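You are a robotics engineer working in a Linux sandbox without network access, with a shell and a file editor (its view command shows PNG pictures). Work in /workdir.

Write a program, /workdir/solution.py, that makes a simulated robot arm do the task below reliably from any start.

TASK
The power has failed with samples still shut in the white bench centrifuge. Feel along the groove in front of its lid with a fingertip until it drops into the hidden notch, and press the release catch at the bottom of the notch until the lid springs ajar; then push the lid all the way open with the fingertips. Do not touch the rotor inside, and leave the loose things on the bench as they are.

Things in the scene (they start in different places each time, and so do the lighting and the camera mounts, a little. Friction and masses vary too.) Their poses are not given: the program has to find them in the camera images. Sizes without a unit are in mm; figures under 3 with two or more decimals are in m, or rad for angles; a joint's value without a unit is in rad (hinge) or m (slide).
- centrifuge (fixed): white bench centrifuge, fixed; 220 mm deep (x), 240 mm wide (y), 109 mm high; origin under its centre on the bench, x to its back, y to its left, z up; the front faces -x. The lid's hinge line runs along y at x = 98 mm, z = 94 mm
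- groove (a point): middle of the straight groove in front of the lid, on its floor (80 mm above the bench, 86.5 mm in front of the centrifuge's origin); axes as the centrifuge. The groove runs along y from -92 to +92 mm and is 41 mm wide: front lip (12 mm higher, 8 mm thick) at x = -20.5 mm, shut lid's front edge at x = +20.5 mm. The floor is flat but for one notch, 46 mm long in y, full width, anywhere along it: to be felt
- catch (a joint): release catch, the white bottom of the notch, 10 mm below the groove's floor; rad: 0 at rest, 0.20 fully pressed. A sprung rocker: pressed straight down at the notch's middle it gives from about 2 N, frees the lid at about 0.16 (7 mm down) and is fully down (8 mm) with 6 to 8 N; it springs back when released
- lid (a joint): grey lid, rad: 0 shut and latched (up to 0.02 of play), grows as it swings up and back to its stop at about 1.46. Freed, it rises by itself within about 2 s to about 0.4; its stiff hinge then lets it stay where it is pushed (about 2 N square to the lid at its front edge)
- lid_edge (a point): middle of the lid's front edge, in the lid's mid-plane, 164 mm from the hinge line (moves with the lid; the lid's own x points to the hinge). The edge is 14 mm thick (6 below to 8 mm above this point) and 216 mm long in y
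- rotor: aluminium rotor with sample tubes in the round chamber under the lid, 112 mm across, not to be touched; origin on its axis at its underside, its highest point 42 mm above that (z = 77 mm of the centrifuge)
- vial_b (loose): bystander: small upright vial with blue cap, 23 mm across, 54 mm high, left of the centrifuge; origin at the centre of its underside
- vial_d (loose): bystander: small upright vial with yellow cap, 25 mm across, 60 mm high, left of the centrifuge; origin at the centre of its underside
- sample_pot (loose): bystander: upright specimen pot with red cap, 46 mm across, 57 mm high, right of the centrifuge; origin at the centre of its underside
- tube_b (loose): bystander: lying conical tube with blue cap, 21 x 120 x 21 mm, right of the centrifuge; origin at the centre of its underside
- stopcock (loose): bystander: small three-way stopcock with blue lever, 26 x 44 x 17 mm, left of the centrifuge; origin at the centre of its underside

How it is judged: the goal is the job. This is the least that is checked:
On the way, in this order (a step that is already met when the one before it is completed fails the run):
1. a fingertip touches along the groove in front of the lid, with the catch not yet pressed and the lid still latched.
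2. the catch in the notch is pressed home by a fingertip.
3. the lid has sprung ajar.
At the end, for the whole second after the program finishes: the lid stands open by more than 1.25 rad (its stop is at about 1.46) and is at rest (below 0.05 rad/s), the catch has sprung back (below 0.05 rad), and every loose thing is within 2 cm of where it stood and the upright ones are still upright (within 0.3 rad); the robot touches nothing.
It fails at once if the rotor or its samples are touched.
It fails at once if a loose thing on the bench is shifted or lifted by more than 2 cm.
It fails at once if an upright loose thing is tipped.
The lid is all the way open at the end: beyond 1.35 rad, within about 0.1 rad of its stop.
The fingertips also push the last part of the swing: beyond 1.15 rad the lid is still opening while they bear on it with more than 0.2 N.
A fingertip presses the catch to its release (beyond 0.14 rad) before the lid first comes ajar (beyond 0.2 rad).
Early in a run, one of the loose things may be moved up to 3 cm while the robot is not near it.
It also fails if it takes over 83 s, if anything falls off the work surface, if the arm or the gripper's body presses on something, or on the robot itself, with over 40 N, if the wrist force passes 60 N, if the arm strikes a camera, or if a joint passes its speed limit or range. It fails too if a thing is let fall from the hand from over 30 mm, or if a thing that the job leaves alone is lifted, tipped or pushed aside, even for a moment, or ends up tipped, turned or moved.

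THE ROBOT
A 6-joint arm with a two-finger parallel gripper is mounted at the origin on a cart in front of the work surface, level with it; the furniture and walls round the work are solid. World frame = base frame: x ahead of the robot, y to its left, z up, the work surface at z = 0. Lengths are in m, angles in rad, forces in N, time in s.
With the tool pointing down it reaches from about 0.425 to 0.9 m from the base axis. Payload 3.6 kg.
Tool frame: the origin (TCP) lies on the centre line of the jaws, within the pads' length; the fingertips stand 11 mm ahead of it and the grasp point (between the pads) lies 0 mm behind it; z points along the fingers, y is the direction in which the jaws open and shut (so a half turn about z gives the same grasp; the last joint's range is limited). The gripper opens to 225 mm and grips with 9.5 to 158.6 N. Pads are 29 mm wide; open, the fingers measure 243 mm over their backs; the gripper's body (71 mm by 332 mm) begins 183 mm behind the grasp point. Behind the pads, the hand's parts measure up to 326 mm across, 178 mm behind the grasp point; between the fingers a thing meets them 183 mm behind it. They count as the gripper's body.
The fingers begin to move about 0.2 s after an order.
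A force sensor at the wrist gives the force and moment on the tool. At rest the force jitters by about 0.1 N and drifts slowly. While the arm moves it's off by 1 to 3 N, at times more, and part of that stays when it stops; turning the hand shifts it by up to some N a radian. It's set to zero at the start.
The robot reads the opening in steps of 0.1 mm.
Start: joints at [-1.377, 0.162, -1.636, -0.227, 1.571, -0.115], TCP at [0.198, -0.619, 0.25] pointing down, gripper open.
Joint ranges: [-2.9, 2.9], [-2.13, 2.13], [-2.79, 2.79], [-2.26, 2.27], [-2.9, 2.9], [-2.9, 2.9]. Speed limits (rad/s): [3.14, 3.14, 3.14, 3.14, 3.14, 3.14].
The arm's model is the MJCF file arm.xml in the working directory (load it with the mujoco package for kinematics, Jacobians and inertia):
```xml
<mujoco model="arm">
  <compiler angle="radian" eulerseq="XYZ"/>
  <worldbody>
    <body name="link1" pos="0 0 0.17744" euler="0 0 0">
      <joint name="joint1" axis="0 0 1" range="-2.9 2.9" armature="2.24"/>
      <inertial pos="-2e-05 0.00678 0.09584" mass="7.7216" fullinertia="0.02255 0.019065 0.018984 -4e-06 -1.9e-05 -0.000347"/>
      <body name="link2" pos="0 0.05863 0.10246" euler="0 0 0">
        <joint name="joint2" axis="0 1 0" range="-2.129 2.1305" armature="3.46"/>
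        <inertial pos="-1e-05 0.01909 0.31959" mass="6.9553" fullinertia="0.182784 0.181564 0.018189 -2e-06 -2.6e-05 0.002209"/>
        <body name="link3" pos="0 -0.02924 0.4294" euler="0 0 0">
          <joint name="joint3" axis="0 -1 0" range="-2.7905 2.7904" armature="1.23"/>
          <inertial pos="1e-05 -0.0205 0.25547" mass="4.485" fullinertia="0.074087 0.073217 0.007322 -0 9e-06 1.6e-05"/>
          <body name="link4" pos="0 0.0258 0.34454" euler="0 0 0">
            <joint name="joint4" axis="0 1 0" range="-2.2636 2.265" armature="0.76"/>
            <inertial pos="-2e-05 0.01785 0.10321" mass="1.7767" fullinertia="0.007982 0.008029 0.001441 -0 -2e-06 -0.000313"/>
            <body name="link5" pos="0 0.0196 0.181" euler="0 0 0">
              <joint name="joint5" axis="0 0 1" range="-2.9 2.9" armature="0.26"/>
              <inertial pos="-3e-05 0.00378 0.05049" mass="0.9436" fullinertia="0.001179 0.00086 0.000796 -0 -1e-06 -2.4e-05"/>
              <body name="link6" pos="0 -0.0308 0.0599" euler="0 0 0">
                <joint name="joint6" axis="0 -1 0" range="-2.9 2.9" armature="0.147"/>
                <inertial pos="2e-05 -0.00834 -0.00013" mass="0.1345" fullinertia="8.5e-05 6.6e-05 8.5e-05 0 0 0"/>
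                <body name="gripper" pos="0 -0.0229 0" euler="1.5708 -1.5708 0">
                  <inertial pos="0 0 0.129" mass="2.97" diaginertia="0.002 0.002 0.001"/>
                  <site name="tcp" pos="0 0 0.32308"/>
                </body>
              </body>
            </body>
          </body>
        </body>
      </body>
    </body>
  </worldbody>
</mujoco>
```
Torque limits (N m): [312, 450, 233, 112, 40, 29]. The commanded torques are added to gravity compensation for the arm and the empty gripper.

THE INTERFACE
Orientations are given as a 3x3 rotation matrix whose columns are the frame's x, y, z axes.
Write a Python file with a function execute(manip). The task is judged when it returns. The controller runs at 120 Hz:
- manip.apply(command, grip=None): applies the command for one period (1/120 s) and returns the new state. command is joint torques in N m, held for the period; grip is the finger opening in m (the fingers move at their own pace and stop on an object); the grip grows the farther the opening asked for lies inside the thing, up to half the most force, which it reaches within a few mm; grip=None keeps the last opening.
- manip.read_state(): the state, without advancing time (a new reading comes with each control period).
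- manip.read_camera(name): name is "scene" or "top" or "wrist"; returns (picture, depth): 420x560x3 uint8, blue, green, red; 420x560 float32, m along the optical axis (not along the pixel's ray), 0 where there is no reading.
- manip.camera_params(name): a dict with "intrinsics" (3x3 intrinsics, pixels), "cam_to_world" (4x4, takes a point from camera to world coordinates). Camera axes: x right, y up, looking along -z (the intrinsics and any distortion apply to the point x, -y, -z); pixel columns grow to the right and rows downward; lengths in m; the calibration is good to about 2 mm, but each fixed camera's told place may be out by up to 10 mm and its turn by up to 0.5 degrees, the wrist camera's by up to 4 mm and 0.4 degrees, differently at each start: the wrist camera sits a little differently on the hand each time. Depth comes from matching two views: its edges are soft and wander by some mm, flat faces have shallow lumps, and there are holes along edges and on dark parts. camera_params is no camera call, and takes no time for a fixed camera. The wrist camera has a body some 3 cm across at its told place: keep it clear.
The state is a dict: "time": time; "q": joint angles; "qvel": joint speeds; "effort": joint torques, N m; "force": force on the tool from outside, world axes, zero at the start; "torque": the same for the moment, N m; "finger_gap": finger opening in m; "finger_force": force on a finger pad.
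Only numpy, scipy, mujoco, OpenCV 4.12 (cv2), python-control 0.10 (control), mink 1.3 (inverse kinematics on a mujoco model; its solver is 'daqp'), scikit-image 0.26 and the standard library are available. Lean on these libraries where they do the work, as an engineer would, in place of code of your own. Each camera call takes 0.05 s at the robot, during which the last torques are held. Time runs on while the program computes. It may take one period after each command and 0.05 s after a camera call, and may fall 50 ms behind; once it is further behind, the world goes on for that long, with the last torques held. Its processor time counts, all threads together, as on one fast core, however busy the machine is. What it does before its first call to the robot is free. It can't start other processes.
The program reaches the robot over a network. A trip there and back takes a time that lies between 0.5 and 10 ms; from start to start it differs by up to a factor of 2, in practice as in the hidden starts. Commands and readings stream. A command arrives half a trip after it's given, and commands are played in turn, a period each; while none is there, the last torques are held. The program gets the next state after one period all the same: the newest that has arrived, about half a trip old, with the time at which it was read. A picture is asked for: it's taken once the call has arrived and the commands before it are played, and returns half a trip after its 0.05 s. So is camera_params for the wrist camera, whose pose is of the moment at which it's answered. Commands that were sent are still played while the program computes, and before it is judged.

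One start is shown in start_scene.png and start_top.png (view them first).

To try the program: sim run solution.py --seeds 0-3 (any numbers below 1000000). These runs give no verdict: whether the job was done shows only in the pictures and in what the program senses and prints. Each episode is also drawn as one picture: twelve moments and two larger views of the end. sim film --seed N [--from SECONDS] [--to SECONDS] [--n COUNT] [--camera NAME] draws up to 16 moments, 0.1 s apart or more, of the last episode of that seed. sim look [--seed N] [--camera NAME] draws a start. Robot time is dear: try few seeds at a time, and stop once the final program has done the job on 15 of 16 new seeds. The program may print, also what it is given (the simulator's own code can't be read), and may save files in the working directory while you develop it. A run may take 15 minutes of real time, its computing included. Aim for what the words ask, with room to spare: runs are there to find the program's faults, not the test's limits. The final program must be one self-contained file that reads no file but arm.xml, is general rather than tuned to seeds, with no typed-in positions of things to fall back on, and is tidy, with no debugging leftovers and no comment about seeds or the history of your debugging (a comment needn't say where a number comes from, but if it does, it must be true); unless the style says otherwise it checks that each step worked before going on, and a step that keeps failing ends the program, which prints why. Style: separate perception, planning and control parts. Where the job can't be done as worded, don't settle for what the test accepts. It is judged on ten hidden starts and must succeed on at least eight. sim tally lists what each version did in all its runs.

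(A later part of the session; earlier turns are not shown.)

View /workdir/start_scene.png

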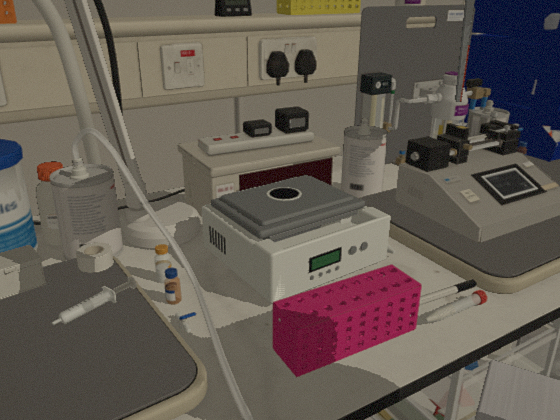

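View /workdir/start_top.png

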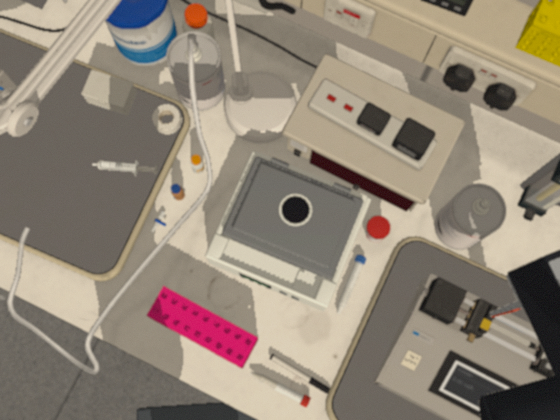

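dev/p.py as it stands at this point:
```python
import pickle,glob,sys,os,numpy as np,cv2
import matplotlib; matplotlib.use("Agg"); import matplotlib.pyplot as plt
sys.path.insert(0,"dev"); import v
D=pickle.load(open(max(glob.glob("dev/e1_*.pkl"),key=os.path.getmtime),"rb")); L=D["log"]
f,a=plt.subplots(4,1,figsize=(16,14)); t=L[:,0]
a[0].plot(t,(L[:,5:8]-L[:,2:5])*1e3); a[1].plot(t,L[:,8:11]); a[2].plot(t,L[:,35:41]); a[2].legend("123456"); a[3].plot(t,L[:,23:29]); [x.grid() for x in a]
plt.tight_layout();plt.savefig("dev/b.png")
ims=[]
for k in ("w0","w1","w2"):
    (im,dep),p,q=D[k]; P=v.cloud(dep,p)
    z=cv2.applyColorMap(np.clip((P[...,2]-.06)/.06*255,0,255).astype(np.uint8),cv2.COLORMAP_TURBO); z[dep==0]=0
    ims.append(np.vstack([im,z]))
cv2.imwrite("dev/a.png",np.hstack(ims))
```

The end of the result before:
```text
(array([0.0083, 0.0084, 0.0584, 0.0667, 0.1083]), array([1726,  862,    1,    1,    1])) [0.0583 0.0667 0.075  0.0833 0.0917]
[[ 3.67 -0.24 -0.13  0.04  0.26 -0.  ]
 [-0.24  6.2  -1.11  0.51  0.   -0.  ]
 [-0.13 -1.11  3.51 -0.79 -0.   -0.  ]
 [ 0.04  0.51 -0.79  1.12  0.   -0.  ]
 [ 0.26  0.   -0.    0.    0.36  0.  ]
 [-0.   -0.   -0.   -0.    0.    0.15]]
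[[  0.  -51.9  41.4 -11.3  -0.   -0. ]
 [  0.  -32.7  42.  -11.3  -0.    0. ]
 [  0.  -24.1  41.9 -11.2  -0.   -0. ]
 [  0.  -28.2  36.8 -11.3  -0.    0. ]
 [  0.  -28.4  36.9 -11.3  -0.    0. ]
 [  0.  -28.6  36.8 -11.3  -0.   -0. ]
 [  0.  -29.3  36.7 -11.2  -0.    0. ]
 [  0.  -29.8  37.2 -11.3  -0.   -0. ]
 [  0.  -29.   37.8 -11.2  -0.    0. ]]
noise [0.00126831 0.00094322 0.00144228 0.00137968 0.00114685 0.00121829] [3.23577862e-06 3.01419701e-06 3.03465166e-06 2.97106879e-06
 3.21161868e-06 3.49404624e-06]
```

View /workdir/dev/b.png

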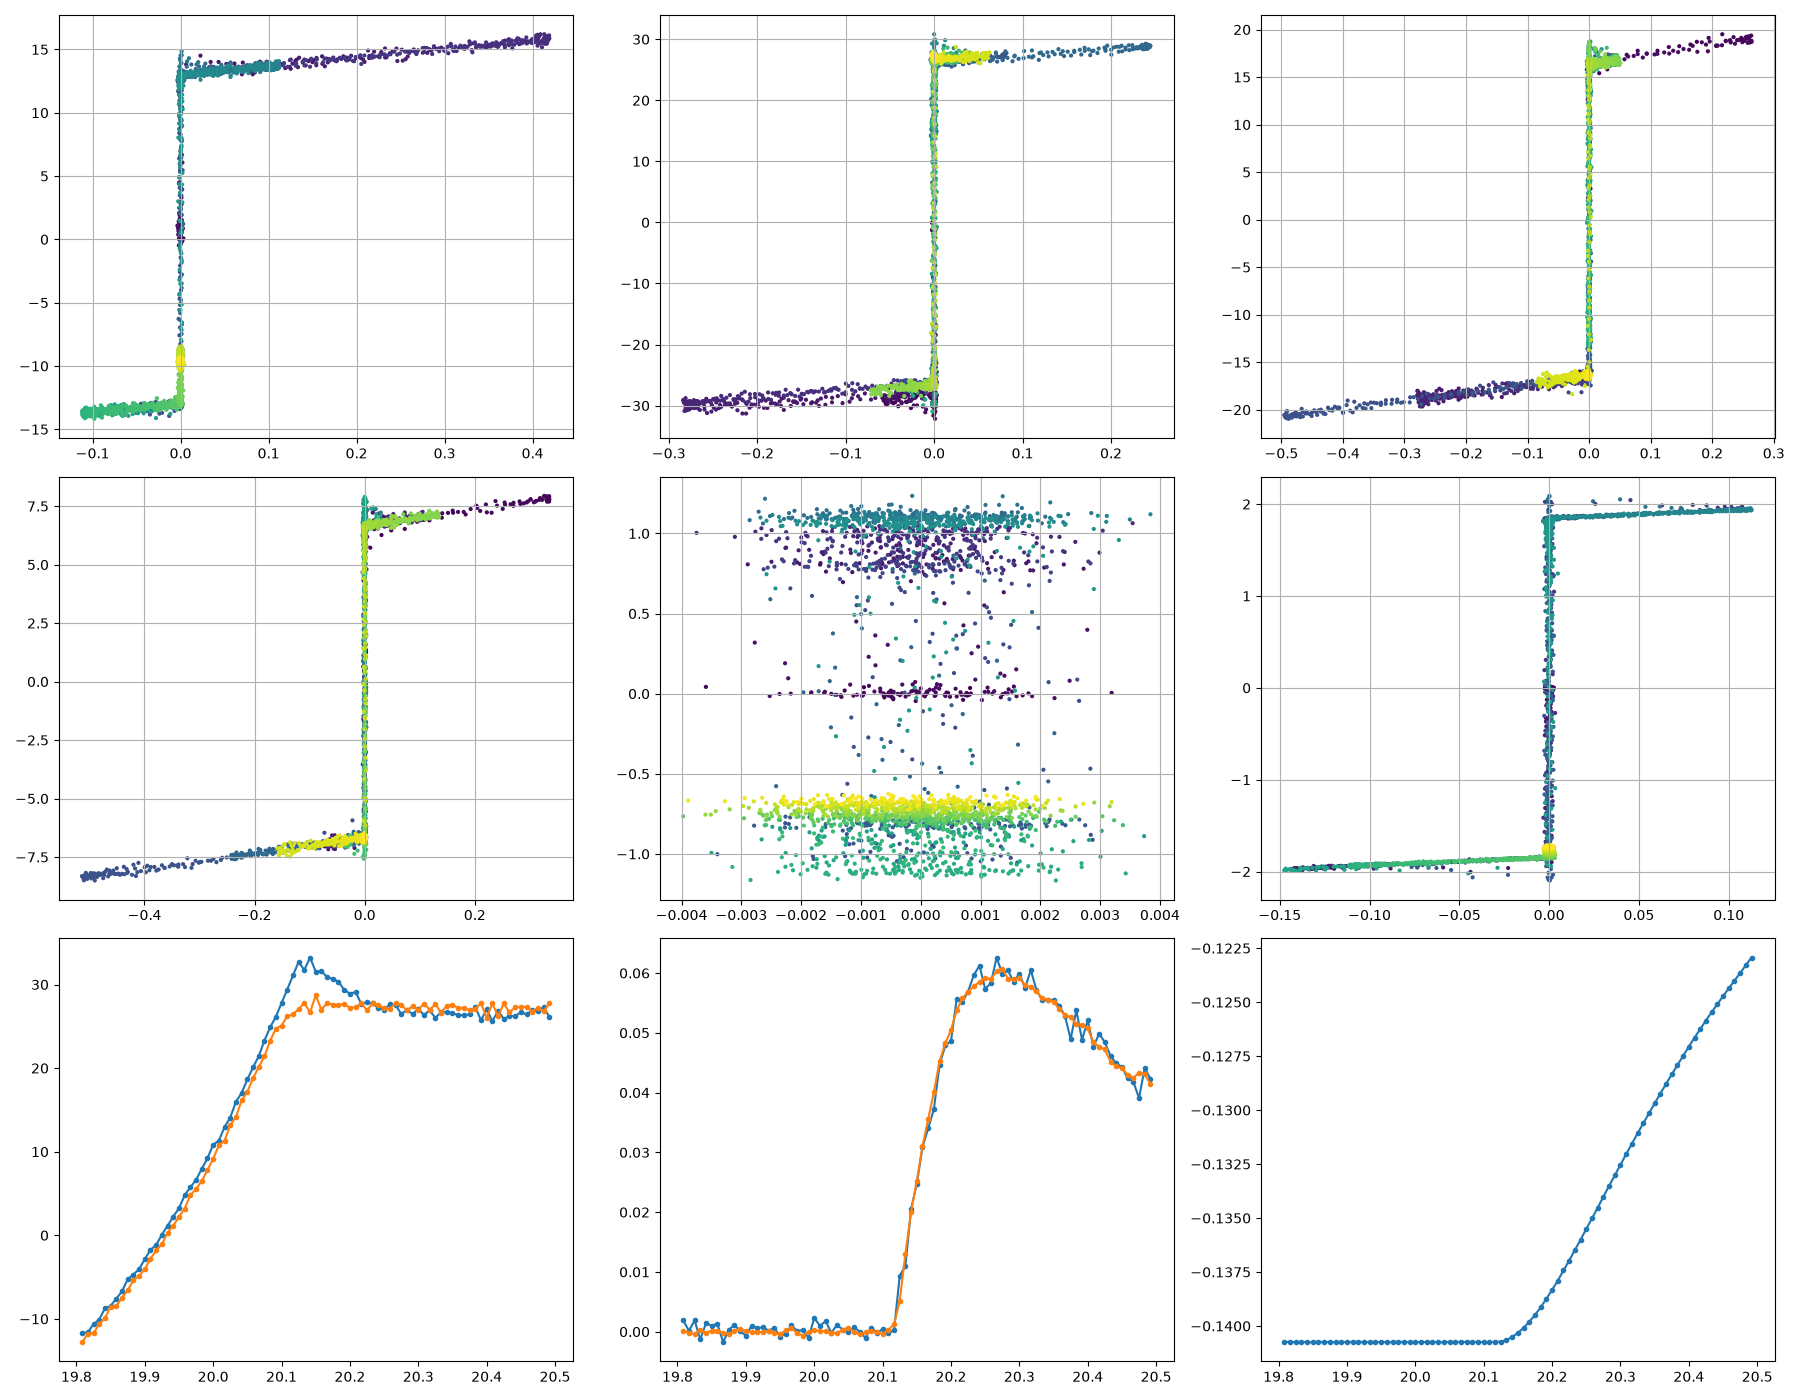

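```bash
cd /workdir; cat > solution.py <<'E'
"""Open the unpowered centrifuge: feel for the notch, press the catch, push the lid up.

Perception finds the centrifuge and reads the lid's angle from depth pictures, planning turns
those into fingertip poses, control tracks the poses and makes the contacts, and Job runs and
checks the steps. The fingers stay shut and act as one probe. Units are m, rad, N and s.
"""
from dataclasses import dataclass

import cv2
import mink
import mujoco
import numpy as np
from scipy.optimize import least_squares
from scipy.spatial.transform import Rotation, Slerp
from scipy.special import expit

DT = 1 / 120
X, Y, Z = np.eye(3)

# The centrifuge, in its own frame.
BODY_SIZE = np.array([0.220, 0.240])
GROOVE_X, GROOVE_HALF_WIDTH, GROOVE_HALF_LENGTH = -0.0865, 0.0205, 0.092
FLOOR_Z, LIP_Z = 0.080, 0.092
NOTCH_LENGTH, NOTCH_DEPTH, CATCH_TRAVEL = 0.046, 0.010, 0.008
HINGE = np.array([0.098, 0.0, 0.094])
LID_LENGTH, LID_HALF_WIDTH, LID_STOP = 0.164, 0.108, 1.46
LID_UNDERSIDE, LID_RIM, LID_TOP = -0.006, 0.008, 0.015  # from the lid's mid-plane

# The shut fingers, in the tool frame.
TIP_AHEAD = 0.011
TIP_HALF_WIDTH, TIP_HALF_THICKNESS = 0.0145, 0.0095  # along x and y


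class StepFailed(Exception):
    """A step of the job did not work; the message says why."""


def turn(axis, angle):
    return Rotation.from_rotvec(axis * angle).as_matrix()


@dataclass(frozen=True)
class Pose:
    position: np.ndarray
    rotation: np.ndarray

    def to_world(self, points):
        return points @ self.rotation.T + self.position

    def to_local(self, points):
        return (points - self.position) @ self.rotation

    def shifted(self, offset):
        return Pose(self.position + offset, self.rotation)


# ------------------------------------------------------------------------------ perception

@dataclass(frozen=True)
class View:
    """One picture as world points with their colours, and where it was taken from."""
    points: np.ndarray
    colours: np.ndarray
    eye: np.ndarray


def capture(manip, camera):
    params = manip.camera_params(camera)
    picture, depth = manip.read_camera(camera)
    k, to_world = params["intrinsics"], params["cam_to_world"]
    rows, cols = np.nonzero(depth > 0)
    rays = np.column_stack([(cols - k[0, 2]) / k[0, 0], (k[1, 2] - rows) / k[1, 1],
                            -np.ones(len(rows))])
    eye = Pose(to_world[:3, 3], to_world[:3, :3])
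    return View(eye.to_world(rays * depth[rows, cols, None]), picture[rows, cols], eye.position)


def find_centrifuge(view):
    """Rough pose from above: the plateau of the right height and size, groove to the front."""
    cell = 0.004
    points = view.points[(view.points[:, 2] > FLOOR_Z - 0.015) & (view.points[:, 2] < 0.13)]
    if len(points) == 0:
        raise StepFailed("the top camera shows nothing of the centrifuge's height")
    index = ((points[:, :2] - points[:, :2].min(axis=0)) / cell).astype(int)
    grid = np.zeros(index.max(axis=0) + 1, np.uint8)
    grid[tuple(index.T)] = 1
    grid = cv2.morphologyEx(grid, cv2.MORPH_CLOSE, np.ones((3, 3), np.uint8))
    grid = cv2.morphologyEx(grid, cv2.MORPH_OPEN,
                            cv2.getStructuringElement(cv2.MORPH_ELLIPSE, (9, 9)))
    count, labels = cv2.connectedComponents(grid)
    point_labels = labels[tuple(index.T)]

    candidates = []
    for label in range(1, count):
        patch = points[point_labels == label]
        if len(patch) > 1000:
            centre, size, degrees = cv2.minAreaRect(patch[:, :2].astype(np.float32))
            misfit = np.abs(np.sort(size) - BODY_SIZE).max()
            if misfit < 0.035:
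                candidates.append((misfit, np.array([*centre, 0.0]), np.radians(degrees), patch))
    if not candidates:
        raise StepFailed("the top camera shows nothing of the centrifuge's size")
    _, centre, yaw, patch = min(candidates, key=lambda candidate: candidate[0])

    def groove_height(pose):
        x, y, z = pose.to_local(patch).T
        strip = (np.abs(x - GROOVE_X) < 0.012) & (np.abs(y) < 0.07)
        return np.median(z[strip]) if strip.any() else np.inf

    return min((Pose(centre, turn(Z, yaw + k * np.pi / 2)) for k in range(4)), key=groove_height)


def wrist_camera_error(view, tip):
    """How far the wrist camera sees the red pads from where they are, in the tip's frame."""
    blue, green, red = view.colours.astype(int).T
    local = tip.to_local(view.points[(red > 2 * green) & (red > 2 * blue) & (red > 30)])
    x, y, z = local.T
    side = (np.abs(x - TIP_HALF_WIDTH) < 0.012) & (np.abs(y) < 0.012) & (np.abs(z + 0.045) < 0.03)
    if side.sum() < 20:
        raise StepFailed("the wrist camera does not show the finger pads")
    return np.array([np.median(x[side]) - TIP_HALF_WIDTH, np.median(y[side]), 0.0])


def front_relief(x, y):
    """Height of the shut centrifuge round its groove, with edges as soft as a depth picture's."""
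    def within(distance):
        return expit(distance / 0.001)

    groove = within(x - GROOVE_X + GROOVE_HALF_WIDTH) * within(GROOVE_HALF_LENGTH - np.abs(y))
    lid = within(x - GROOVE_X - GROOVE_HALF_WIDTH) * within(LID_HALF_WIDTH - np.abs(y))
    deck = LIP_Z + (FLOOR_Z - LIP_Z) * groove
    return deck + (HINGE[2] + LID_RIM - deck) * lid


def refine_centrifuge(points, guess):
    """Fit the relief round the groove to a close view. Anything below the floor is ignored."""
    def pose_of(change):
        return Pose(guess.to_world(np.array([*change[:2], 0.0])),
                    guess.rotation @ turn(Z, change[2]))

    def misfit(change, patch):
        x, y, z = pose_of(change).to_local(patch).T
        return np.clip(z - change[3], FLOOR_Z, HINGE[2] + LID_RIM) - front_relief(x, y)

    x, y, z = guess.to_local(points).T
    points = points[(np.abs(x - GROOVE_X) < 0.06) & (np.abs(y) < 0.14) & (np.abs(z - 0.09) < 0.03)]
    change = np.zeros(4)
    for scale, stride in ((0.01, 4), (0.002, 2), (0.002, 1)):
        x, y, _ = pose_of(change).to_local(points).T
        patch = points[(x > -0.1095) & (x < -0.052) & (np.abs(y) < 0.104)][::stride]
        if len(patch) * stride < 2000:
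            raise StepFailed("the wrist camera does not show the groove")
        fit = least_squares(misfit, change, args=(patch,), loss="soft_l1", f_scale=scale,
                            x_scale=[0.001, 0.001, 0.01, 0.001], xtol=1e-3, max_nfev=15)
        change = fit.x
    if np.sqrt(np.mean(fit.fun ** 2)) > 0.003:
        raise StepFailed("the close view does not match the shut centrifuge")
    return pose_of(change)


def lid_angle(view, centrifuge):
    """The lid's angle, from the face of it that is turned to the camera."""
    x, y, z = (centrifuge.to_local(view.points) - HINGE).T
    radius, bearing = np.hypot(x, z), np.arctan2(z, -x)
    on_lid = ((radius > 0.09) & (radius < 0.14) & (np.abs(y) > 0.04) & (np.abs(y) < 0.08)
              & (bearing > 0.03) & (bearing < LID_STOP + 0.2))
    if on_lid.sum() < 100:
        raise StepFailed("the wrist camera does not show the lid")
    eye = centrifuge.to_local(view.eye) - HINGE
    from_above = np.arctan2(eye[2], -eye[0]) > np.median(bearing[on_lid])
    face = LID_TOP if from_above else LID_UNDERSIDE
    return float(np.median(bearing[on_lid] - np.arcsin(face / radius[on_lid])))


# -------------------------------------------------------------------------------- planning

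class Plan:
    """Fingertip poses for a centrifuge at a given pose. The jaws lie along the groove."""

    TRAVEL_Z = 0.28
    HOVER_Z = 0.120
    END_Y = GROOVE_HALF_LENGTH - TIP_HALF_THICKNESS - 0.007
    RUN_UP = 0.09  # the push starts this far short of the lid's angle

    def __init__(self, centrifuge):
        self.centrifuge = centrifuge
        self.along_groove = centrifuge.rotation @ Y

    def pose(self, x, y, z, tilt=0.0):
        """Fingers down, their tips tilted towards the centrifuge's back."""
        rotation = self.centrifuge.rotation @ turn(Y, -tilt) @ turn(X, np.pi)
        return Pose(self.centrifuge.to_world(np.array([x, y, z])), rotation)

    def groove_y(self, tip):
        return self.centrifuge.to_local(tip.position)[1]

    def in_groove(self, y, z):
        return self.pose(GROOVE_X, y, z)

    def arrival(self):
        return self.in_groove(0.0, self.TRAVEL_Z)

    def groove_view(self):
        """Puts the wrist camera over the shut lid's edge, so that it hides none of the groove."""
        return self.pose(GROOVE_X - 0.05, 0.0, 0.16)

    def ajar_view(self):
        return self.pose(GROOVE_X - 0.005, 0.0, 0.15)

    def open_view(self):
        return self.pose(GROOVE_X, 0.0, 0.20, tilt=0.25)

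    def lid_push(self, angle):
        """The pose in which the fingertips just bear on the lid when it stands at this angle.

        The lid's lower front corner rests on the side of the fingertips until lid and fingers are
        parallel; after that their ends push the underside. The overlap shrinks on the way, so
        friction lifts the lid and cannot jam it. The arm has little room to tilt when low down.
        """
        tilt = np.interp(angle, [0.3, LID_STOP], [0.15, 0.40])
        overlap = np.interp(angle, [0.3, 1.1], [0.022, 0.013])
        lid, tool = turn(Y, angle), turn(Y, -tilt)
        corner = HINGE + lid @ [-LID_LENGTH, 0.0, LID_UNDERSIDE]
        inward = -tool @ Z if angle + tilt < np.pi / 2 else lid @ X
        return self.pose(*(corner + overlap * inward - TIP_HALF_WIDTH * tool @ X), tilt)

    def lid_normal(self, angle):
        return self.centrifuge.rotation @ turn(Y, angle) @ Z


# --------------------------------------------------------------------------------- control

class Arm:
    """Tracks fingertip poses with computed torque and adaptive friction compensation."""

    BANDWIDTH, DAMPING = 22.0, 0.75
    COULOMB = np.array([13.0, 26.5, 16.3, 6.7, 2.0, 1.85])
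    VISCOUS = np.array([7.0, 10.0, 8.5, 3.3, 1.0, 0.9])
    TORQUE_LIMIT = np.array([312.0, 450.0, 233.0, 112.0, 40.0, 29.0])
    FORCE_LIMIT = 30.0
    BUMP_FORCE = 10.0

    def __init__(self, manip):
        self.manip = manip
        self.model = mujoco.MjModel.from_xml_path("arm.xml")
        self.data = mujoco.MjData(self.model)
        self.reference = mink.Configuration(self.model)
        self.task = mink.FrameTask("tcp", "site", position_cost=1.0, orientation_cost=1.0)
        self.inertia = np.zeros((6, 6))
        self.coulomb = self.COULOMB.copy()
        self.force_zero = np.zeros(3)
        self.force = np.zeros(3)
        self.speed = np.zeros(6)
        self._sense(manip.read_state())
        self.reference.update(self.state["q"])
        self.target = self.tip

    def _sense(self, state):
        self.state = state
        self.data.qpos[:], self.data.qvel[:] = state["q"], 0.0
        mujoco.mj_forward(self.model, self.data)
        mujoco.mj_fullM(self.model, self.data, self.inertia)
        site = self.data.site("tcp")
        rotation = site.xmat.reshape(3, 3).copy()
        self.tip = Pose(site.xpos + TIP_AHEAD * rotation[:, 2], rotation)
        self.force += 0.3 * (state["force"] - self.force_zero - self.force)

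    def _solve(self, target):
        self.task.set_target(mink.SE3.from_rotation_and_translation(
            mink.SO3.from_matrix(target.rotation), target.to_world(-TIP_AHEAD * Z)))
        for _ in range(2):
            velocity = mink.solve_ik(self.reference, [self.task], 1.0, "daqp", damping=1e-6)
            self.reference.integrate_inplace(velocity, 1.0)
        if np.abs(self.task.compute_error(self.reference)).max() > 0.005:
            raise StepFailed("a planned pose is out of the arm's reach")
        return self.reference.q

    def step(self, target, in_free_space=False):
        """One control period. Friction is learnt only in free space."""
        previous = self.reference.q
        speed = (self._solve(target) - previous) / DT
        acceleration = np.clip((speed - self.speed) / DT, -3.0, 3.0)
        error, speed_error = previous - self.state["q"], self.speed - self.state["qvel"]
        self.target, self.speed = target, speed

        w = self.BANDWIDTH
        feedback = self.inertia @ (w * w * error + 2 * self.DAMPING * w * speed_error)
        direction = np.clip((speed + 10.0 * error) / 0.003, -1.0, 1.0)
        if in_free_space:
            self.coulomb += 3.0 * DT * feedback * direction * (np.abs(direction) == 1.0)
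            self.coulomb = np.clip(self.coulomb, 0.4 * self.COULOMB, 2.2 * self.COULOMB)
        torque = (self.inertia @ acceleration + feedback
                  + self.coulomb * direction + self.VISCOUS * speed)
        self._sense(self.manip.apply(np.clip(torque, -self.TORQUE_LIMIT, self.TORQUE_LIMIT), 0.0))
        if np.linalg.norm(self.force) > self.FORCE_LIMIT:
            raise StepFailed("the force on the hand grew too large")

    def hold(self, seconds):
        for _ in range(round(seconds / DT)):
            self.step(self.target)

    def rest(self):
        """Come to rest and leave the arm to its friction, so that it stays put during a pause."""
        self.hold(0.25)
        for _ in range(4):
            self._sense(self.manip.apply(np.zeros(6)))

    def tare(self):
        self.rest()
        readings = []
        for _ in range(24):
            self._sense(self.manip.apply(np.zeros(6)))
            readings.append(self.state["force"])
        self.force_zero = np.mean(readings, axis=0)
        self.force = np.zeros(3)

    def move(self, goal, speed=0.12, leaving_contact=False):
        """Minimum-jerk straight move at this mean speed; it stops if the hand bumps into a thing."""
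        start = self.target
        rotations = Rotation.from_matrix([start.rotation, goal.rotation])
        swing = Slerp([0.0, 1.0], rotations)
        seconds = max(0.5, np.linalg.norm(goal.position - start.position) / speed,
                      (rotations[0].inv() * rotations[1]).magnitude() / 0.4)
        for u in np.linspace(0.0, 1.0, round(seconds / DT) + 1)[1:]:
            s = min(1.0, u ** 3 * (10 - 15 * u + 6 * u * u))
            self.step(Pose(start.position + s * (goal.position - start.position),
                           swing(s).as_matrix()), in_free_space=not leaving_contact)
            if not leaving_contact and np.linalg.norm(self.force) > self.BUMP_FORCE:
                raise StepFailed("the hand bumped into something")

    def probe(self, direction, distance, force, speed):
        """Advance until something pushes back with this force. Returns whether it did."""
        for k in range(round(distance / speed / DT)):
            self.step(self.target.shifted(direction * speed * DT * min(1.0, (k + 1) / 4)))
            if -self.force @ direction > force:
                return True
        return False

    def slide(self, direction, distance, drop, force=4.0, speed=0.025):
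        """Slide over a level floor, pressing lightly. Returns whether the tips sank by drop."""
        floor, travelled, pace = self.tip.position[2], 0.0, 0.0
        for _ in range(round(3 * distance / speed / DT)):
            sunk = floor - self.tip.position[2]
            if sunk > drop:
                return True
            if travelled >= distance:
                return False
            if -self.force @ direction > 4 * force:
                break
            wanted = speed if sunk < drop / 3 else speed / 4
            pace += np.clip(wanted - pace, -0.1 * DT, 0.05 * DT)
            rise = np.clip(0.0012 * (self.force[2] - force), -0.006, 0.01)
            self.step(self.target.shifted((pace * direction + rise * Z) * DT))
            travelled += pace * DT
        raise StepFailed("the fingertips stuck while sliding")

    def push_along(self, path, normal, start, slow_from, end, force):
        """Follow path(angle) until, on the slow last part, it is resisted with this force.

        Returns the angle reached.
        """
        angle, rate = start, 0.0
        while angle < end:
            wanted = 0.25 if angle < slow_from else 0.06
            rate += np.clip(wanted - rate, -0.6 * DT, 0.4 * DT)
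            angle += rate * DT
            self.step(path(angle))
            resistance = -self.force @ normal(angle)
            if resistance > (force if angle > slow_from else 2 * force):
                break
        return angle


# ------------------------------------------------------------------------------------- job

class Job:
    ATTEMPTS = 3
    TOUCH_FORCE, PRESS_FORCE, STOP_FORCE = 3.5, 16.0, 7.0
    FEEL_DEPTH = NOTCH_DEPTH / 2  # inside the notch, still clear of the catch
    MIN_STROKE = 0.03
    AJAR, OPEN = 0.22, 1.39

    def __init__(self, manip):
        self.manip = manip
        self.arm = Arm(manip)
        self.plan = None
        self.camera_error = np.zeros(3)

    def run(self):
        self.attempt(self.locate_roughly)
        self.arm.move(self.arm.target.shifted(0.04 * Z))
        self.arm.move(self.plan.arrival(), speed=0.15)
        self.attempt(self.locate_closely)
        notch_y = self.attempt(self.feel_for_notch)
        self.attempt(lambda: self.release_lid(notch_y))
        self.attempt(self.open_lid)

    def attempt(self, step):
        for tries_left in reversed(range(self.ATTEMPTS)):
            try:
                return step()
            except StepFailed as failure:
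                if not tries_left:
                    raise
                print(f"trying again: {failure}")

    def wrist_view(self):
        self.arm.rest()
        view = capture(self.manip, "wrist")
        error = self.arm.tip.rotation @ self.camera_error
        return View(view.points - error, view.colours, view.eye - error)

    def see_lid(self):
        return lid_angle(self.wrist_view(), self.plan.centrifuge)

    def locate_roughly(self):
        self.plan = Plan(find_centrifuge(capture(self.manip, "top")))

    def locate_closely(self):
        self.arm.move(self.plan.groove_view())
        self.arm.rest()
        view = capture(self.manip, "wrist")
        self.camera_error = wrist_camera_error(view, self.arm.tip)
        points = view.points - self.arm.tip.rotation @ self.camera_error
        self.plan = Plan(refine_centrifuge(points, self.plan.centrifuge))

    def lift_out(self):
        here = self.arm.target
        self.arm.move(here.shifted((Plan.HOVER_Z - here.position[2]) * Z), speed=0.05,
                      leaving_contact=True)

    def feel_for_notch(self):
        """Returns the y of the notch's middle, with the fingertips left inside the notch."""
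        try:
            for end_y in (-Plan.END_Y, Plan.END_Y):
                if self.feel_from(end_y):
                    return self.feel_notch_middle(-np.sign(end_y))
                self.lift_out()
            raise StepFailed("no notch was felt along the groove")
        except StepFailed:
            self.lift_out()
            raise

    def feel_from(self, end_y):
        """Touch down at one end and slide. A drop counts only after a stretch of level floor."""
        arm, plan = self.arm, self.plan
        arm.move(plan.in_groove(end_y, Plan.HOVER_Z), speed=0.1)
        arm.move(plan.in_groove(end_y, FLOOR_Z + 0.004), speed=0.03)
        arm.tare()
        if not arm.probe(-Z, 0.004 + self.FEEL_DEPTH, self.TOUCH_FORCE, speed=0.005):
            return False
        dropped = arm.slide(-np.sign(end_y) * plan.along_groove, 2 * Plan.END_Y, drop=0.002)
        return dropped and abs(plan.groove_y(arm.tip) - end_y) > self.MIN_STROKE

    def feel_notch_middle(self, heading):
        """Go on to the notch's far wall, which both confirms the notch and places it."""
        arm, plan = self.arm, self.plan
        arm.move(plan.in_groove(plan.groove_y(arm.target), FLOOR_Z - self.FEEL_DEPTH))
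        arm.tare()
        play = NOTCH_LENGTH - 2 * TIP_HALF_THICKNESS
        if not arm.probe(heading * plan.along_groove, play + 0.005, self.TOUCH_FORCE, speed=0.01):
            raise StepFailed("the dip in the groove has no far wall")
        middle = plan.groove_y(arm.tip) - heading * play / 2
        arm.move(plan.in_groove(middle, FLOOR_Z - self.FEEL_DEPTH), speed=0.02,
                 leaving_contact=True)
        return middle

    def release_lid(self, notch_y):
        """Press the catch down to its stop, let it go, and see that the lid is ajar."""
        arm, plan = self.arm, self.plan
        if arm.target.position[2] > FLOOR_Z:
            arm.move(plan.in_groove(notch_y, Plan.HOVER_Z))
            arm.move(plan.in_groove(notch_y, FLOOR_Z - self.FEEL_DEPTH), speed=0.03)
        try:
            arm.tare()
            reach = NOTCH_DEPTH - self.FEEL_DEPTH + CATCH_TRAVEL + 0.005
            arm.probe(-Z, reach, self.PRESS_FORCE, speed=0.006)
            arm.hold(1.0)
        finally:
            self.lift_out()
        arm.move(plan.ajar_view())
        if self.see_lid() < self.AJAR:
            raise StepFailed("the lid did not spring ajar")

    def open_lid(self):
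        """Swing the lid up to its stop, back away, and see that it stays there."""
        arm, plan = self.arm, self.plan
        start = self.see_lid() - Plan.RUN_UP
        arm.move(plan.lid_push(start), speed=0.06)
        arm.tare()
        try:
            arm.push_along(plan.lid_push, plan.lid_normal, start, LID_STOP - 0.12,
                           LID_STOP + 0.06, self.STOP_FORCE)
        finally:
            arm.move(arm.target.shifted(-0.03 * plan.centrifuge.rotation @ X), speed=0.04,
                     leaving_contact=True)
        arm.move(plan.open_view())
        angle = self.see_lid()
        if angle < self.OPEN:
            raise StepFailed(f"the lid stands at only {angle:.2f} rad")
        print(f"the lid stands open at {angle:.2f} rad")


def execute(manip):
    job = Job(manip)
    try:
        job.run()
    except StepFailed as failure:
        print(f"giving up: {failure}")
        for _ in range(4):
            manip.apply(np.zeros(6))
E
cat > dev/mock.py <<'E'
import sys,numpy as np,mujoco,collections
sys.path.insert(0,"/workdir"); import solution as S
import matplotlib; matplotlib.use("Agg"); import matplotlib.pyplot as plt
class Mock:
    def __init__(s,seed):
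        r=s.r=np.random.default_rng(seed); s.ny=ny=r.uniform(-.069,.069); mu=r.uniform(.5,1.2)
        s.C=S.Pose(np.array([.5,-.25,0])+[*r.uniform(-.025,.025,2),0],S.turn(S.Z,yaw:=-.48+r.uniform(-.1,.1)))
        x=open("/workdir/arm.xml").read()
        x=x.replace('<site name="tcp"','<geom name="f" type="box" size=".0145 .0095 .05" pos="0 0 .28408" contype="2" conaffinity="1" mass="0"/><site name="tcp"')
        def box(x0,x1,y0,y1,z0,z1): return f'<geom type="box" contype="1" conaffinity="2" pos="{(x0+x1)/2} {(y0+y1)/2} {(z0+z1)/2}" size="{(x1-x0)/2} {(y1-y0)/2} {(z1-z0)/2}"/>'
        c=f'<body pos="{s.C.position[0]} {s.C.position[1]} 0" euler="0 0 {yaw}">'+box(-.115,-.107,-.12,.12,0,.092)+box(-.107,-.066,-.12,ny-.023,0,.08)+box(-.107,-.066,ny+.023,.12,0,.08)+box(-.066,.11,-.12,.12,0,.087)+box(-.107,-.066,.092,.12,0,.092)+box(-.107,-.066,-.12,-.092,0,.092)
        c+=f'<body pos="-.0465 {ny} .07"><joint name="catch" axis="0 -1 0" range="0 .2" stiffness="1" springref="-.08" damping=".02" armature=".001" solreflimit=".004 1"/>{box(-.06,-.02,-.022,.022,-.004,0)}</body>'
        c+=f'<body pos=".098 0 .094"><joint name="lid" axis="0 1 0" range="0 1.46" frictionloss=".3" damping=".1" armature=".01" solreflimit=".004 1"/>{box(-.164,0,-.108,.108,-.006,.008)}</body></body>'
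        x=x.replace("</worldbody>",c+"</worldbody>").replace("<worldbody>",f'<option timestep="{1/960}" gravity="0 0 0" integrator="implicitfast" cone="elliptic" noslip_iterations="3"/><default><geom friction="{mu}" solref="{r.choice([.004,.01])} 1"/></default><worldbody>')
        s.m=m=mujoco.MjModel.from_xml_string(x); s.d=mujoco.MjData(m)
        m.dof_frictionloss[:6]=S.Arm.COULOMB*r.uniform(.7,1.4,6); m.dof_damping[:6]=S.Arm.VISCOUS*r.uniform(.7,1.4,6)
        m.dof_solimp[:6,:2]=.9999; m.dof_solref[:6,0]=.003
        s.d.qpos[:6]=[-1.377,0.162,-1.636,-0.227,1.571,-0.115]; mujoco.mj_forward(m,s.d)
        s.lag=int(r.integers(0,3)); s.Q=collections.deque([np.zeros(6)]*s.lag); s.free=False; s.n=np.zeros(3); s.L=[]; s.F=np.zeros(3)
    def read_state(s):
        d=s.d;r=s.r; s.n+=.2*(r.normal(size=3)*min(2.5,.2+12*np.abs(d.qvel[:6]).max()**.8)-s.n)
        return dict(time=d.time,q=d.qpos[:6]+r.normal(size=6)*3e-6,qvel=d.qvel[:6]+r.normal(size=6)*.0012,force=s.F+s.n+r.normal(size=3)*.1)
    def apply(s,t,g=None):
        s.Q.append(t); d=s.d; d.qfrc_applied[:6]=s.Q.popleft(); F=0
        for i in range(8):
            s.free|=d.qpos[6]>.16
            d.qfrc_applied[7]=max(0,.3+(.4-d.qpos[7])*.4)*(d.qpos[7]<.4) if s.free else -.5
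            mujoco.mj_step(s.m,d); mujoco.mj_rnePostConstraint(s.m,d); F=F+d.body("gripper").cfrc_ext[3:]/8
        s.F=F; a=s.job.arm if hasattr(s,"job") else None
        s.L.append(np.r_[d.time,s.C.to_local(a.tip.position),s.C.to_local(a.target.position),F@s.C.rotation,d.qpos[6:8]])
        return s.read_state()
def run(seed,plot=False):
    M=Mock(seed); G=M.C.shifted(np.r_[M.r.uniform(-.002,.002,2),0])
    S.capture=lambda *a:S.View(np.zeros((1,3)),0,np.zeros(3)); S.find_centrifuge=lambda v:G; S.refine_centrifuge=lambda p,g:G
    S.wrist_camera_error=lambda *a:np.zeros(3); S.lid_angle=lambda *a:M.d.qpos[7]
    M.job=j=S.Job(M)
    try: j.run()
    except S.StepFailed as e: print("FAIL",e)
    L=np.array(M.L); k=L[:,0]>6
    print(seed,"lag",M.lag,"notch %.3f t %.1f"%(M.ny,L[-1,0]),"Fmax",np.abs(L[:,7:10]).max(0).round(1),"err",(np.abs(L[k,1:4]-L[k,4:7]).max(0)*1e3).round(1),"catch %.3f lid %.3f"%(L[:,10].max(),L[-1,11]),(j.arm.coulomb/M.m.dof_frictionloss[:6]).round(2))
    if plot:
        f,a=plt.subplots(4,1,figsize=(16,12)); t=L[:,0]
        a[0].plot(t,(L[:,1:4]-L[:,4:7])*1e3);a[1].plot(t,L[:,7:10]);a[2].plot(t,L[:,1:4]);a[2].set_ylim(-.15,.15);a[3].plot(t,L[:,10:]);[x.grid() for x in a];plt.tight_layout();plt.savefig("/workdir/dev/b.png")
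if __name__=="__main__":
    for i,a in enumerate(sys.argv[1:]): run(int(a),i==0)
E
python dev/mock.py 0 1 2 3 4 5 6 7
cat > dev/tp.py <<'E'
import sys,pickle,glob,numpy as np,time,mujoco
sys.path.insert(0,"/workdir"); import solution as S
D=pickle.load(open(glob.glob("dev/e1_*.pkl")[0],"rb"))
class M:
    def __init__(s,k): s.k=k
    def camera_params(s,c): return D[s.k][1]
    def read_camera(s,c): return D[s.k][0]
    def read_state(s): return dict(q=D[s.k][2],force=np.zeros(3))
g=S.find_centrifuge(S.capture(M("top"),"")); yaw=lambda p:np.arctan2(p.rotation[1,0],p.rotation[0,0])
print(g.position,yaw(g))
for k in("w0","w1","w2"):
    a=S.Arm(M(k));t=time.time();v=S.capture(M(k),"");e=S.wrist_camera_error(v,a.tip)
    try:
        for off in ([0,0,0],[.012,.01,0],[-.012,.01,0],[.01,-.012,0],[-.015,-.015,0]):
            p=S.refine_centrifuge(v.points-a.tip.rotation@e,g.shifted(np.array(off))); print(k,e.round(4),p.position.round(4),yaw(p).round(4),round(S.lid_angle(v,p),3),round(time.time()-t,2));t=time.time()
    except S.StepFailed as x: print(k,x)
E
python dev/tp.py
```

View /workdir/dev/b.png

```text
trying again: the force on the hand grew too large
trying again: the hand bumped into something
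FAIL the force on the hand grew too large
0 lag 2 notch 0.019 t 12.9 Fmax [44.7 21.  79.1] err [0.1 0.1 0.8] catch -0.000 lid -0.000 [1.01 1.   1.   0.99 0.79 1.  ]
trying again: the force on the hand grew too large
trying again: the force on the hand grew too large
the lid stands open at 1.46 rad
1 lag 1 notch 0.002 t 37.9 Fmax [42.2 17.7 68.8] err [2.  2.  1.7] catch 0.201 lid 1.460 [1.   1.02 1.   1.   1.   1.  ]
trying again: the force on the hand grew too large
trying again: the force on the hand grew too large
FAIL the force on the hand grew too large
2 lag 2 notch -0.033 t 16.9 Fmax [44.  15.1 74.6] err [0.2 0.1 0.8] catch -0.000 lid -0.000 [1.   1.   1.   1.   0.91 1.01]
trying again: the force on the hand grew too large
trying again: the hand bumped into something
FAIL the force on the hand grew too large
3 lag 1 notch -0.057 t 12.4 Fmax [ 76.2  15.1 125.6] err [0.2 0.1 0.8] catch -0.000 lid -0.000 [1.   1.   1.   1.02 1.03 1.01]
trying again: the force on the hand grew too large
trying again: the force on the hand grew too large
FAIL the force on the hand grew too large
4 lag 1 notch 0.061 t 12.2 Fmax [ 73.9  24.4 118.9] err [0.1 0.1 0.9] catch -0.000 lid -0.000 [1.   1.01 1.01 1.   0.75 1.02]
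trying again: the force on the hand grew too large
trying again: the hand bumped into something
FAIL the force on the hand grew too large
5 lag 1 notch 0.042 t 12.3 Fmax [ 67.9  14.7 113.8] err [0.1 0.1 0.9] catch -0.000 lid -0.000 [1.   1.01 1.01 1.01 0.86 1.  ]
trying again: the force on the hand grew too large
trying again: the force on the hand grew too large
FAIL the force on the hand grew too large
6 lag 1 notch 0.005 t 8.4 Fmax [ 78.  37. 141.] err [0.1 0.1 0.5] catch -0.000 lid -0.000 [0.99 1.01 1.01 1.02 1.36 0.99]
trying again: the force on the hand grew too large
trying again: the force on the hand grew too large
FAIL the hand bumped into something
7 lag 2 notch 0.017 t 9.3 Fmax [ 79.7  20.9 131.9] err [0.1 0.1 0.8] catch -0.000 lid -0.000 [0.99 1.   1.   1.   1.1  1.01]
[ 0.4962948  -0.26275659  0.        ] -0.44518599204255105
w0 [-0.0034 -0.0036  0.    ] [ 0.5068 -0.2767  0.    ] -0.4462 0.017 0.05
w0 [-0.0034 -0.0036  0.    ] [ 0.5068 -0.2767  0.    ] -0.4462 0.017 0.03
w0 [-0.0034 -0.0036  0.    ] [ 0.5068 -0.2767  0.    ] -0.4462 0.017 0.05
w0 [-0.0034 -0.0036  0.    ] [ 0.5068 -0.2767  0.    ] -0.4462 0.017 0.03
w0 [-0.0034 -0.0036  0.    ] [ 0.5068 -0.2767  0.    ] -0.4462 0.017 0.04
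w1 [-0.0036 -0.0037  0.    ] [ 0.5073 -0.2774  0.    ] -0.4515 0.017 0.08
w1 [-0.0036 -0.0037  0.    ] [ 0.5073 -0.2774  0.    ] -0.4515 0.017 0.05
w1 [-0.0036 -0.0037  0.    ] [ 0.5073 -0.2774  0.    ] -0.4515 0.017 0.05
w1 [-0.0036 -0.0037  0.    ] [ 0.5073 -0.2774  0.    ] -0.4515 0.017 0.04
w1 [-0.0036 -0.0037  0.    ] [ 0.5073 -0.2774  0.    ] -0.4515 0.017 0.05
w2 [-0.0037 -0.0037  0.    ] [ 0.5074 -0.2768  0.    ] -0.4473 0.017 0.05
w2 [-0.0037 -0.0037  0.    ] [ 0.5074 -0.2769  0.    ] -0.4473 0.017 0.05
w2 [-0.0037 -0.0037  0.    ] [ 0.5074 -0.2769  0.    ] -0.4473 0.017 0.06
w2 [-0.0037 -0.0037  0.    ] [ 0.5074 -0.2769  0.    ] -0.4473 0.017 0.05
w2 [-0.0037 -0.0037  0.    ] [ 0.5074 -0.2768  0.    ] -0.4473 0.017 0.07
```

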